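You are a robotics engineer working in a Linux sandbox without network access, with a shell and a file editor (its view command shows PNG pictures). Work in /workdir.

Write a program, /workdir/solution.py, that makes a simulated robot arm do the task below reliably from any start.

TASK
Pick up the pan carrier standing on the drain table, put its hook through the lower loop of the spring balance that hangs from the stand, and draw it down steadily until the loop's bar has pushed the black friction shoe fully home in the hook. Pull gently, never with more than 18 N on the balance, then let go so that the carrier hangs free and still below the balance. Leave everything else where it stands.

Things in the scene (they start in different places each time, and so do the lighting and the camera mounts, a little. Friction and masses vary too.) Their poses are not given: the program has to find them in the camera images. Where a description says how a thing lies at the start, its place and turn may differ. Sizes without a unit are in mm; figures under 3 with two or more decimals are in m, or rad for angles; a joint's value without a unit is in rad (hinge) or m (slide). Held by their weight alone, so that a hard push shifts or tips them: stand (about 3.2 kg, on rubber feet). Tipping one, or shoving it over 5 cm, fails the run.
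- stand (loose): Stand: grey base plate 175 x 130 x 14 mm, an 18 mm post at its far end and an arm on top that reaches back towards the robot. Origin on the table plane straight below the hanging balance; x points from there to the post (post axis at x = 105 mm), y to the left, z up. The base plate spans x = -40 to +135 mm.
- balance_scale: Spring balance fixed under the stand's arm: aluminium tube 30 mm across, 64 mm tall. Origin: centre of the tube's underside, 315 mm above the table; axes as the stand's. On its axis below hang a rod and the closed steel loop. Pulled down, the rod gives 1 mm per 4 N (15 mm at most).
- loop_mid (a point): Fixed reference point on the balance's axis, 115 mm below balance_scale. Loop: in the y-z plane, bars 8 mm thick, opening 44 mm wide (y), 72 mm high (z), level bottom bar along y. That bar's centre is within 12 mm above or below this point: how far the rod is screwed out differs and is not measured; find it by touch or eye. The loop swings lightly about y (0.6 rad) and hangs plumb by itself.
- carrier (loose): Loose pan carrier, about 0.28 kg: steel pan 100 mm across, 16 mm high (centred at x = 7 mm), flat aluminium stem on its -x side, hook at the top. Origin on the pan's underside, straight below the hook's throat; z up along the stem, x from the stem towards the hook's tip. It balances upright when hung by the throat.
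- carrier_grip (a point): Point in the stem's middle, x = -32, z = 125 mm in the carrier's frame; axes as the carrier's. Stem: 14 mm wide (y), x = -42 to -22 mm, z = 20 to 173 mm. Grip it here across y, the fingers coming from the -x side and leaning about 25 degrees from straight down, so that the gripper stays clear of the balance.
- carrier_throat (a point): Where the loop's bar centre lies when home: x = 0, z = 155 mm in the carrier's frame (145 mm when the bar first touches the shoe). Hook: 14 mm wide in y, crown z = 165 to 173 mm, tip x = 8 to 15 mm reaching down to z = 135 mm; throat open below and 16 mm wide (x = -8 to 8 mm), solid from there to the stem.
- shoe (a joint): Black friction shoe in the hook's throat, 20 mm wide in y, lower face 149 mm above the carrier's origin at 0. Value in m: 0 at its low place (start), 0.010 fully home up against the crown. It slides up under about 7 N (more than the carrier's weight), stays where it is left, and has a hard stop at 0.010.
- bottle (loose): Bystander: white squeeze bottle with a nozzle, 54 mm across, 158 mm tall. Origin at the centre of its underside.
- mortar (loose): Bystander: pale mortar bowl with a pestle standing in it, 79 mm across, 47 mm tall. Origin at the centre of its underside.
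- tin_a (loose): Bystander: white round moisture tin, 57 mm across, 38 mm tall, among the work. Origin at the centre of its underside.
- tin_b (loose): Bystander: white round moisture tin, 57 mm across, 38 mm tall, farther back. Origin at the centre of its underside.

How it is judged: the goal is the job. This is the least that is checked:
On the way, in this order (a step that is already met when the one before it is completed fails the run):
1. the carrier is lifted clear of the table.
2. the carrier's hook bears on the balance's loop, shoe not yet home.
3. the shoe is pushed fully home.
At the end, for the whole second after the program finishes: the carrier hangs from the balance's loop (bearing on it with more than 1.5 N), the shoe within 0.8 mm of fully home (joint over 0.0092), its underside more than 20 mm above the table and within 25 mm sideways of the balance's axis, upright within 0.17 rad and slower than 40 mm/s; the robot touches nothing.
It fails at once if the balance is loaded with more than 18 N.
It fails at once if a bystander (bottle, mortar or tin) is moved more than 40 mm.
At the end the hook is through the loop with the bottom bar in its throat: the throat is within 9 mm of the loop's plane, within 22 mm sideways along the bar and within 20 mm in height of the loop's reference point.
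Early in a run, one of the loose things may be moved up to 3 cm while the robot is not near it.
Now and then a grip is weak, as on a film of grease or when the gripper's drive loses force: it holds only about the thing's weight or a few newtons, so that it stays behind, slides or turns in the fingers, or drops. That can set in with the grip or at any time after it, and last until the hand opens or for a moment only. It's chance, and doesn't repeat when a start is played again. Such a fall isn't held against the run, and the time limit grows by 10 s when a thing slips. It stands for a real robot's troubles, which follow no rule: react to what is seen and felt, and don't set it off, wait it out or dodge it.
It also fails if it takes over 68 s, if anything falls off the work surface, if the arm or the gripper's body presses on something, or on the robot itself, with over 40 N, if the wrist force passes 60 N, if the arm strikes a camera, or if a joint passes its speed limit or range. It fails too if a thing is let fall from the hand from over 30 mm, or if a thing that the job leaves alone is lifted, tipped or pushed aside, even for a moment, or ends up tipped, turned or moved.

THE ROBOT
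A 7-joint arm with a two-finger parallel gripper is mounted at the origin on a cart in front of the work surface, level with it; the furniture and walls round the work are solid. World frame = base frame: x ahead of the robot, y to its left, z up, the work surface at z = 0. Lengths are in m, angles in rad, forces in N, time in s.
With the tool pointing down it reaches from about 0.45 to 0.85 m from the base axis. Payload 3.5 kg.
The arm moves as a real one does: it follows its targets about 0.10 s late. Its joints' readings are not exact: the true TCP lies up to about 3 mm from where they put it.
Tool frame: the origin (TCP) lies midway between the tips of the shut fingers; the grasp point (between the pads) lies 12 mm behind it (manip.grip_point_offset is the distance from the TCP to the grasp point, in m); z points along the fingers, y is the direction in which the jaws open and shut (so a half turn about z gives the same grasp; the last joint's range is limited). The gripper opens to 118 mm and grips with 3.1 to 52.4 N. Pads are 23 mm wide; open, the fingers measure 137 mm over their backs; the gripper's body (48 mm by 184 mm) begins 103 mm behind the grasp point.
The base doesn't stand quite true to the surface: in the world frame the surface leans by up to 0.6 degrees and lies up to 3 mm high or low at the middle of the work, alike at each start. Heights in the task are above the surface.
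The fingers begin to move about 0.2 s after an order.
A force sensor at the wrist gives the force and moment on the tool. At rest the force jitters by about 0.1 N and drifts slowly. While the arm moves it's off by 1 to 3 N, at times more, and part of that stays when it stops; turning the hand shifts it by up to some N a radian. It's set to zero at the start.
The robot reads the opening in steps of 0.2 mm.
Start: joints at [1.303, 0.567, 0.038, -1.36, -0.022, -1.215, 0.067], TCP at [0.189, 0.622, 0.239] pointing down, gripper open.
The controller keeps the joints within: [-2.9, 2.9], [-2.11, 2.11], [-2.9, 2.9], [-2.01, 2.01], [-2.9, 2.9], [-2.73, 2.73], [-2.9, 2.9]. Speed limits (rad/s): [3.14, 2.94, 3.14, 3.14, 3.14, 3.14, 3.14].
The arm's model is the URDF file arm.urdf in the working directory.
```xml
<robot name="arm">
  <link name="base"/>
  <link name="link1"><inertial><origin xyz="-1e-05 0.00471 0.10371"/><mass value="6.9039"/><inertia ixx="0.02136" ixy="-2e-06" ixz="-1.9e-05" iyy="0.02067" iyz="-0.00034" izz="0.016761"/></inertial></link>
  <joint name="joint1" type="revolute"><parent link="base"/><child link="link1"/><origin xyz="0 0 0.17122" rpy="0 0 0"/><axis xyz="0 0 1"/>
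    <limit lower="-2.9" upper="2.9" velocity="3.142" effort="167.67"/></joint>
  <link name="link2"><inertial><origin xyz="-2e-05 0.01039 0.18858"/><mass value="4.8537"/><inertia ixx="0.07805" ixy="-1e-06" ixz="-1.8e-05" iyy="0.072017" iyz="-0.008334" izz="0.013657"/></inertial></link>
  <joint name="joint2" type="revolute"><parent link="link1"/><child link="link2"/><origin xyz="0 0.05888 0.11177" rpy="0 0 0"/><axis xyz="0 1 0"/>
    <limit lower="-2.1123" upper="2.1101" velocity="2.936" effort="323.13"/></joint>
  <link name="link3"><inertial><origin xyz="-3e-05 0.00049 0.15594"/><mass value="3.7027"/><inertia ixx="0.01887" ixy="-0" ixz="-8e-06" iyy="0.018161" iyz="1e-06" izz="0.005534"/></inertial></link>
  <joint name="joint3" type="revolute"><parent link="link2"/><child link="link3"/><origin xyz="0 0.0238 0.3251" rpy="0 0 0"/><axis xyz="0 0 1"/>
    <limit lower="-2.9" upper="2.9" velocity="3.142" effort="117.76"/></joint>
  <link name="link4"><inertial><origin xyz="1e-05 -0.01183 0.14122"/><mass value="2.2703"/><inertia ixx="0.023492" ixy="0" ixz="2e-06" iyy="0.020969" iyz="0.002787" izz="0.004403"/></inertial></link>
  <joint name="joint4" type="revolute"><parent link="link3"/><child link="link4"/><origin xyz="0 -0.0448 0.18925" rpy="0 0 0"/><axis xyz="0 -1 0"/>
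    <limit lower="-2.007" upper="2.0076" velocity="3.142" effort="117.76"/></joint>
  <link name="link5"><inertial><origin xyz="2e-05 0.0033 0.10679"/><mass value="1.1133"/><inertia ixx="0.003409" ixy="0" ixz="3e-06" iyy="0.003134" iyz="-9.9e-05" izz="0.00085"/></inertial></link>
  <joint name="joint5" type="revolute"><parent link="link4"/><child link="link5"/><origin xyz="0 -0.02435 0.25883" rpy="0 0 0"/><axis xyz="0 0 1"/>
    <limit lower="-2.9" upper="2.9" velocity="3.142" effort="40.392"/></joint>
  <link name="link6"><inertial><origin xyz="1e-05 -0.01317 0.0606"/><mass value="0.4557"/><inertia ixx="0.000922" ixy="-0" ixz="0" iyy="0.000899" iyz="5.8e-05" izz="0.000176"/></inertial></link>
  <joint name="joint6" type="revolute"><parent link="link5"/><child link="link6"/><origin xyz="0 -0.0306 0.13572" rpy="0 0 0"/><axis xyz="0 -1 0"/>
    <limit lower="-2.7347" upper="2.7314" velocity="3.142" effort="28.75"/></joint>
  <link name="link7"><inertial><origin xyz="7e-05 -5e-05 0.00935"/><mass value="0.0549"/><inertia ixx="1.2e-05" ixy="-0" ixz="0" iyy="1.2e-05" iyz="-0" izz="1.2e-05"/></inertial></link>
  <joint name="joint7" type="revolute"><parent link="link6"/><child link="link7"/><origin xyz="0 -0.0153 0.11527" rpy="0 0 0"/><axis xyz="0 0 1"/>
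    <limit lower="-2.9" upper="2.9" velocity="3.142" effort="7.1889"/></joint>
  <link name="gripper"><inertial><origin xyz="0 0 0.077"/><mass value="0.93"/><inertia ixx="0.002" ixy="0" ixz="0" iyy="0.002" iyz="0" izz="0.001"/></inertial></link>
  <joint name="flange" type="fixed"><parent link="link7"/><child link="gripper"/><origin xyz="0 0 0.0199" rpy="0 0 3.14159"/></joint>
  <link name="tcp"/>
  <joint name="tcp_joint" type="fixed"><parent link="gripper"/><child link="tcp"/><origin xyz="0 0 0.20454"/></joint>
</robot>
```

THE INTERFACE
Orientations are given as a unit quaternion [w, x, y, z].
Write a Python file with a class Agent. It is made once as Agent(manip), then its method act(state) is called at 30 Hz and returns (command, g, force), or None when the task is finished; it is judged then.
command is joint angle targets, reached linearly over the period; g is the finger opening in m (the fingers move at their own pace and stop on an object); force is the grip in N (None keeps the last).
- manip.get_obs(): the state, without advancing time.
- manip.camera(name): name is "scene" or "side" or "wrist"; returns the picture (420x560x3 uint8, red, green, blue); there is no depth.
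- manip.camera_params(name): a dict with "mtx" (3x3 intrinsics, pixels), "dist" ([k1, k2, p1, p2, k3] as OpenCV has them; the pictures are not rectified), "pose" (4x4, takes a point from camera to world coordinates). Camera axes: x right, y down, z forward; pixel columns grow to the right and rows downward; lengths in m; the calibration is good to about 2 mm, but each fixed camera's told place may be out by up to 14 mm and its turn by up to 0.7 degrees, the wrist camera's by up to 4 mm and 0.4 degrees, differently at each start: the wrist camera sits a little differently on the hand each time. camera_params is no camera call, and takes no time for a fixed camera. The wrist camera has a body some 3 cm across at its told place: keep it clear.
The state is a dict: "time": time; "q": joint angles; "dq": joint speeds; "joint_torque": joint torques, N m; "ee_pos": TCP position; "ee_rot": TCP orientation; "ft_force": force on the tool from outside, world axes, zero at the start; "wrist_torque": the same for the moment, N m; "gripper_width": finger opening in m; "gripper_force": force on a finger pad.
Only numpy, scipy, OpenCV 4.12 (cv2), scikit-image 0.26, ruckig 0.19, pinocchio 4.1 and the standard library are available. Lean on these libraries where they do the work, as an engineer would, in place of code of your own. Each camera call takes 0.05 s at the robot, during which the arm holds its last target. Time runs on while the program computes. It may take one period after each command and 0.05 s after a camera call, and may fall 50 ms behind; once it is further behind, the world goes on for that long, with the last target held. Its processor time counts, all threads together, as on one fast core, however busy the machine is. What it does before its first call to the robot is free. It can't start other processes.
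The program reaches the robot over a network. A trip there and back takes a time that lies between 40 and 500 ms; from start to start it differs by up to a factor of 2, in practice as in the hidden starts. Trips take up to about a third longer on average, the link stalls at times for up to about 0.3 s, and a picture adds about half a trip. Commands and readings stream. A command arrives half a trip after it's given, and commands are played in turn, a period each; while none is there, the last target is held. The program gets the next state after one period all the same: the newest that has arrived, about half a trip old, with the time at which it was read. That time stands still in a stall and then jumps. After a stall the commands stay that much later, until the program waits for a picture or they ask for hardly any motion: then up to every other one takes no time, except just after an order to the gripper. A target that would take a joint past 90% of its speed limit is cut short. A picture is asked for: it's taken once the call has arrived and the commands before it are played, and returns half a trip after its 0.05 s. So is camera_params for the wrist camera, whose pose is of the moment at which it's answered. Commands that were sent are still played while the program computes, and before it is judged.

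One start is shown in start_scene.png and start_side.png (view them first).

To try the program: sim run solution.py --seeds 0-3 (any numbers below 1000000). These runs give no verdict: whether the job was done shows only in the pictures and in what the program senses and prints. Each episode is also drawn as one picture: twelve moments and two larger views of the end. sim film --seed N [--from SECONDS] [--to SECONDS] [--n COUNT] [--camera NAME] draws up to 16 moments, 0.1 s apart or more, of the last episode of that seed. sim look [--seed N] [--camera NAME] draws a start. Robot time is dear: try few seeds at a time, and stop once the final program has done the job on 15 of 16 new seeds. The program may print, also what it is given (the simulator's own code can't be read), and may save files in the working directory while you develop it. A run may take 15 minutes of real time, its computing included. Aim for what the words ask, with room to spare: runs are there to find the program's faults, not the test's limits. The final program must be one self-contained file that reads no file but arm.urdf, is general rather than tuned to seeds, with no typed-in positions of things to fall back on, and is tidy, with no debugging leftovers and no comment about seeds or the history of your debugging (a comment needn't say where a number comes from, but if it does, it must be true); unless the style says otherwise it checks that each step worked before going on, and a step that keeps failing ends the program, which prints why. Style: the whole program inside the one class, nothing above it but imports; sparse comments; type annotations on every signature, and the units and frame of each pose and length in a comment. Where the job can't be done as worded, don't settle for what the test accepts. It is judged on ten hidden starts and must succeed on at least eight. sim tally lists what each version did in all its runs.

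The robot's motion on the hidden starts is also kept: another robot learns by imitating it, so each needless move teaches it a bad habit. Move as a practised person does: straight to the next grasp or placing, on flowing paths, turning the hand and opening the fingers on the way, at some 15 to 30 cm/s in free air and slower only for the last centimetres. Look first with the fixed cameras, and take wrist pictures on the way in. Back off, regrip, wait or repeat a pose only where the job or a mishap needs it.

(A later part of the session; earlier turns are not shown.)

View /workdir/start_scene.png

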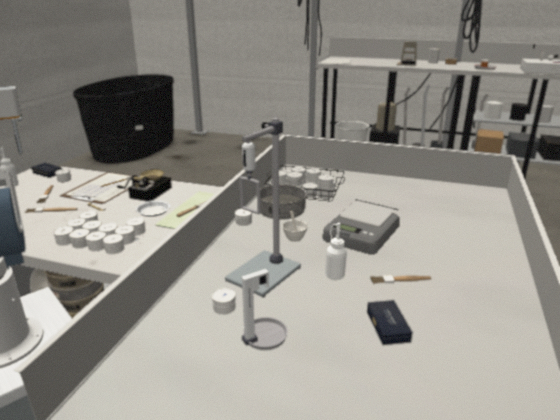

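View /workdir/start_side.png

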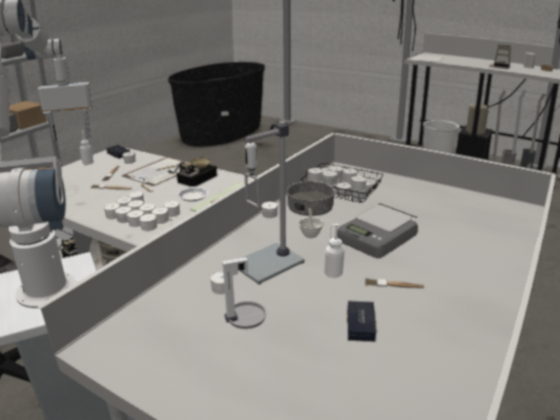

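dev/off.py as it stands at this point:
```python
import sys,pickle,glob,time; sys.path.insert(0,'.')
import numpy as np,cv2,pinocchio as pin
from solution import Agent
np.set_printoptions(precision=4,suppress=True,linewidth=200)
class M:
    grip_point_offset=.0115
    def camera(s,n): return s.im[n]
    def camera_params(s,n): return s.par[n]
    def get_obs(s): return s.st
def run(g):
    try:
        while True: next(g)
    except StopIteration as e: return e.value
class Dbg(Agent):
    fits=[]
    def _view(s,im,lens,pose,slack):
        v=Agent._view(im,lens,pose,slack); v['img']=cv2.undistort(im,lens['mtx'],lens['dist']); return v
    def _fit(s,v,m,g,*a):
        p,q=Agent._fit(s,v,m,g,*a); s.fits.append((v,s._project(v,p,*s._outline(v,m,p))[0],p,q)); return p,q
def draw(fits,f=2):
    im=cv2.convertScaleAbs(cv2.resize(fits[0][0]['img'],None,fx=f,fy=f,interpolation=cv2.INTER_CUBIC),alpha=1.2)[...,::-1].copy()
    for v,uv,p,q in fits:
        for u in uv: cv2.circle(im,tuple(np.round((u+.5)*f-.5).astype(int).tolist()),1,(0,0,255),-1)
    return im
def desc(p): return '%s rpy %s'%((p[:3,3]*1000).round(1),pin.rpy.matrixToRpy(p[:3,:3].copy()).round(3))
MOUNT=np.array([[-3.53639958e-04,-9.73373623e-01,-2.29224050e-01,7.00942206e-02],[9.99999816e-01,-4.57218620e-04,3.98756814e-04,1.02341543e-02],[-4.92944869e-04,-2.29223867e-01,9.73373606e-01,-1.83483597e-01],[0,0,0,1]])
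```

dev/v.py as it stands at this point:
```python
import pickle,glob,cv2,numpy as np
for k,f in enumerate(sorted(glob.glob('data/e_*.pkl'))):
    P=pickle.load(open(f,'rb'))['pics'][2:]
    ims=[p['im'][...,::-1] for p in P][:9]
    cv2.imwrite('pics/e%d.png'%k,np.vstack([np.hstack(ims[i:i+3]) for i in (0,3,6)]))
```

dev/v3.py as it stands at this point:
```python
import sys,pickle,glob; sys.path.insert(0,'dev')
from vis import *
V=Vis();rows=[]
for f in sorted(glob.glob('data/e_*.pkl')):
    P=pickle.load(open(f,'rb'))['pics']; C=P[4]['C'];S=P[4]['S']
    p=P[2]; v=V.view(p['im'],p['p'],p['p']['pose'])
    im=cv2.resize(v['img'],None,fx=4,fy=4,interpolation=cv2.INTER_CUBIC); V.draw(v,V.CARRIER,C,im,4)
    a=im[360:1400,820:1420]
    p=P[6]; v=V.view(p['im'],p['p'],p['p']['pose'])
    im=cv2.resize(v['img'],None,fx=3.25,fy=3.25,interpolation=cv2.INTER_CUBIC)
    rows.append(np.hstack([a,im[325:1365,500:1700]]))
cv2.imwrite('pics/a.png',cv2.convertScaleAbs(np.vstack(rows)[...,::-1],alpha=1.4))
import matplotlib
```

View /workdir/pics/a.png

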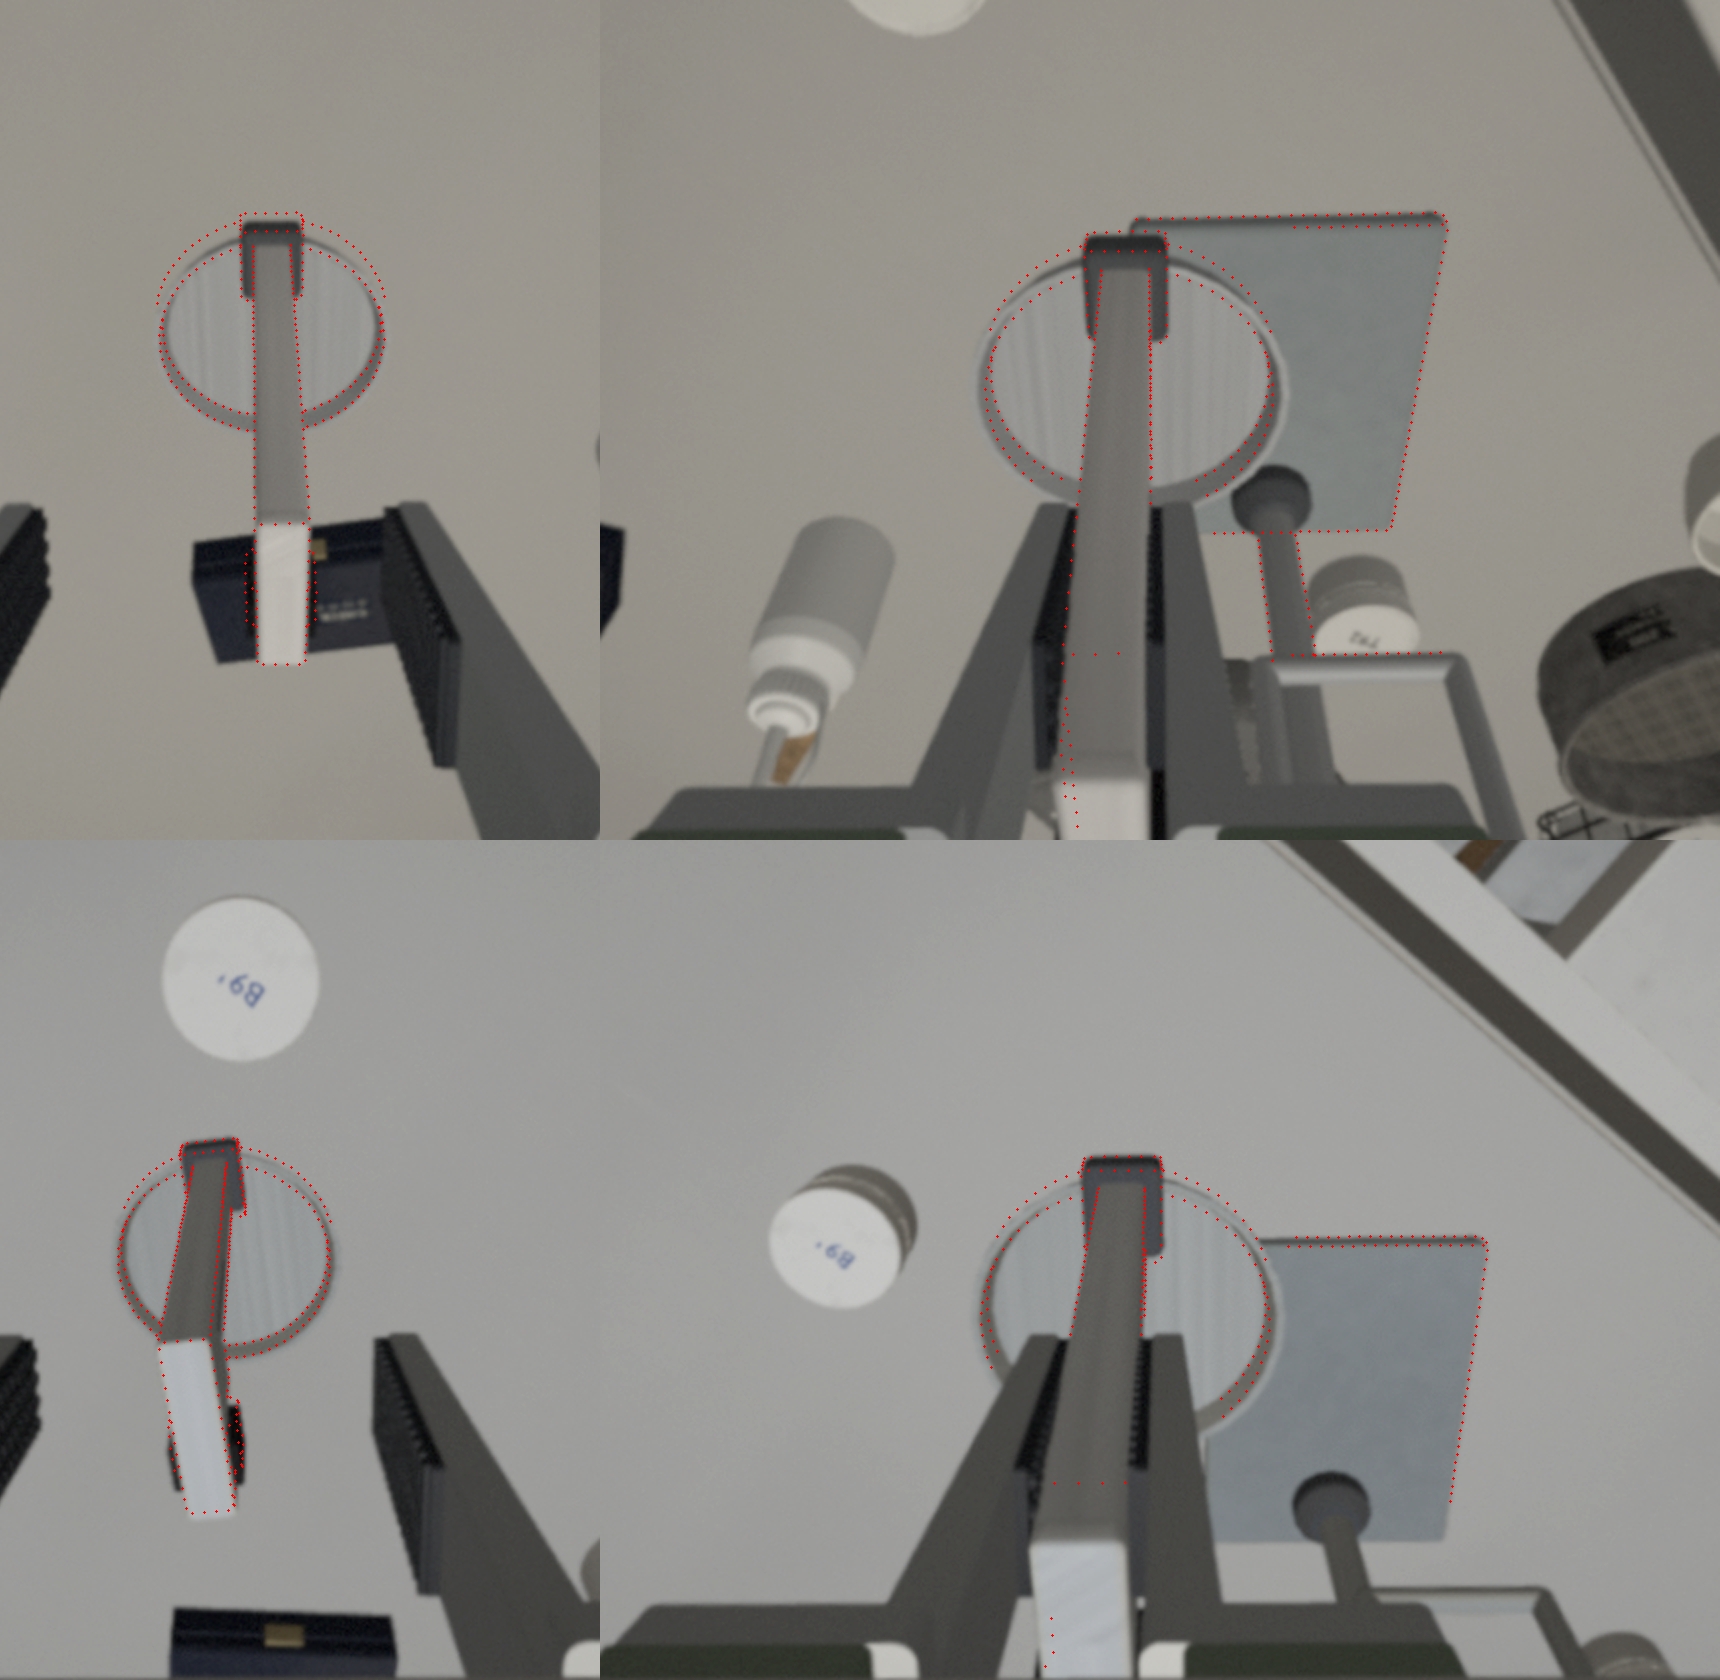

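```bash
cd /workdir; sed -i 's/FINGER_BULK = .*/FINGER_BULK = (((-12, 0, -115), (12, 12, 1)), ((-12, 0, -125), (13, 38, -98)))/' solution.py
cat > dev/cal.py <<'E'
import sys; sys.path.insert(0,'dev')
from off import *
m=M(); A=Dbg(m); A.camera_mount=MOUNT
def wv(p): m.im={'wrist':p['im']}; m.st=p['st']; A.lens=p['p']; return run(A._wrist_view())
def shape(x): return A.CARRIER[:5]+(("box",(x[0],-x[2],x[3]),(x[1],x[2],20)),("ring",(7,0,16),x[4],"above"),("ring",(7,0,x[5]),x[6],"inside"),("ring",(7,0,x[7]),x[8],"outside"),("ring",(7,0,16),50,"above"))
x=np.array([-46,-18,11.5,10,47.5,6,46,4,47.]); A.carrier_near=A._model(shape(x),3)
D=[]
for f in sorted(glob.glob('data/e_*.pkl')):
    P=pickle.load(open(f,'rb'))['pics']
    v=wv(P[2]); C=A._find_standing(v,P[4]['C'],.02,.2); D.append([v,C,(.02,.02,.02,.005,.005,.2)])
    H=np.linalg.inv(A._fk(P[5]['st']['q']))@C
    for k in (5,6): v=wv(P[k]); D.append([v,v['hand']@H,(.02,.02,.02,.01,.01,.2)])
def score(x,upd=False):
    mod=A._model(shape(x),3); tot=0
    for d in D:
        v=d[0]; p,q=Agent._fit(A,v,mod,d[1],d[2],(5,3,2) if upd else (2,))
        if upd: d[1]=p
        uv,n=A._project(v,p,*A._outline(v,mod,p)); uv=uv[None].astype(np.float32)
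        g=np.linalg.norm(cv2.remap(v['gx'],uv,None,1)[0]*n[:,:1]+cv2.remap(v['gy'],uv,None,1)[0]*n[:,1:],axis=1); tot+=np.sqrt(g).mean()
    return tot
for it in range(3):
    score(x,True)
    for i in range(len(x)):
        c=[(score(x+np.eye(9)[i]*s),s) for s in np.array([-3,-2,-1,-.5,0,.5,1,2,3])/(1+(it>0))]; x[i]+=max(c)[1]
    print(x,max(c))
mod=A._model(shape(x),3); ims=[]
for d in D:
    A.fits=[]; p,q=A._fit(d[0],mod,d[1],d[2],(3,2)); print(desc(p),q, desc(np.linalg.inv(d[0]['hand'])@p)); ims.append(draw(A.fits,3)[300:1260,500:1100])
cv2.imwrite('pics/a.png',np.vstack([np.hstack(ims[:3]),np.hstack(ims[3:])]))
E
OMP_NUM_THREADS=1 python dev/cal.py
```

View /workdir/pics/a.png

```text
[-49.  -20.   12.    9.   49.5   8.   46.    1.   47.5] (np.float64(2.086353937804228), np.float64(0.5))
[-49.   -19.75  12.25   9.5   49.5    8.25  46.25   0.5   47.75] (np.float64(2.1252208243730966), np.float64(0.25))
[-49.   -19.75  12.25   9.5   49.75   8.    46.5    0.5   47.75] (np.float64(2.133318533935203), np.float64(0.0))
[ 558.9 -443.7  -14.8] rpy [-0.002 -0.003 -0.78 ] 0.8565873561630162 [ 23.2  15.5 232.8] rpy [ 3.14  -0.434  3.139]
[ 557.7 -443.2  -10.5] rpy [-0.002 -0.012 -0.78 ] 0.7944509483980859 [ 20.1   0.2 125.4] rpy [ 3.14  -0.424  3.139]
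[ 574.1 -156.8   97.8] rpy [ 0.001 -0.006 -0.221] 0.7885394208857459 [ 20.3   0.3 125.3] rpy [ 3.141 -0.43  -3.138]
[ 461.  -428.3  -18.2] rpy [ 0.004  0.003 -0.43 ] 0.8345481635120247 [-16.6  -5.7 238.7] rpy [-3.115 -0.195  3.018]
[ 459.3 -428.6  -13.6] rpy [ 0.003 -0.01  -0.436] 0.8101303109373291 [-11.2  -0.5 127.6] rpy [-3.133 -0.182  3.118]
[ 393.2 -229.2  115.6] rpy [ 0.006 -0.012 -0.377] 0.8148084036169029 [-11.2  -0.4 127.9] rpy [-3.132 -0.179  3.12 ]
```

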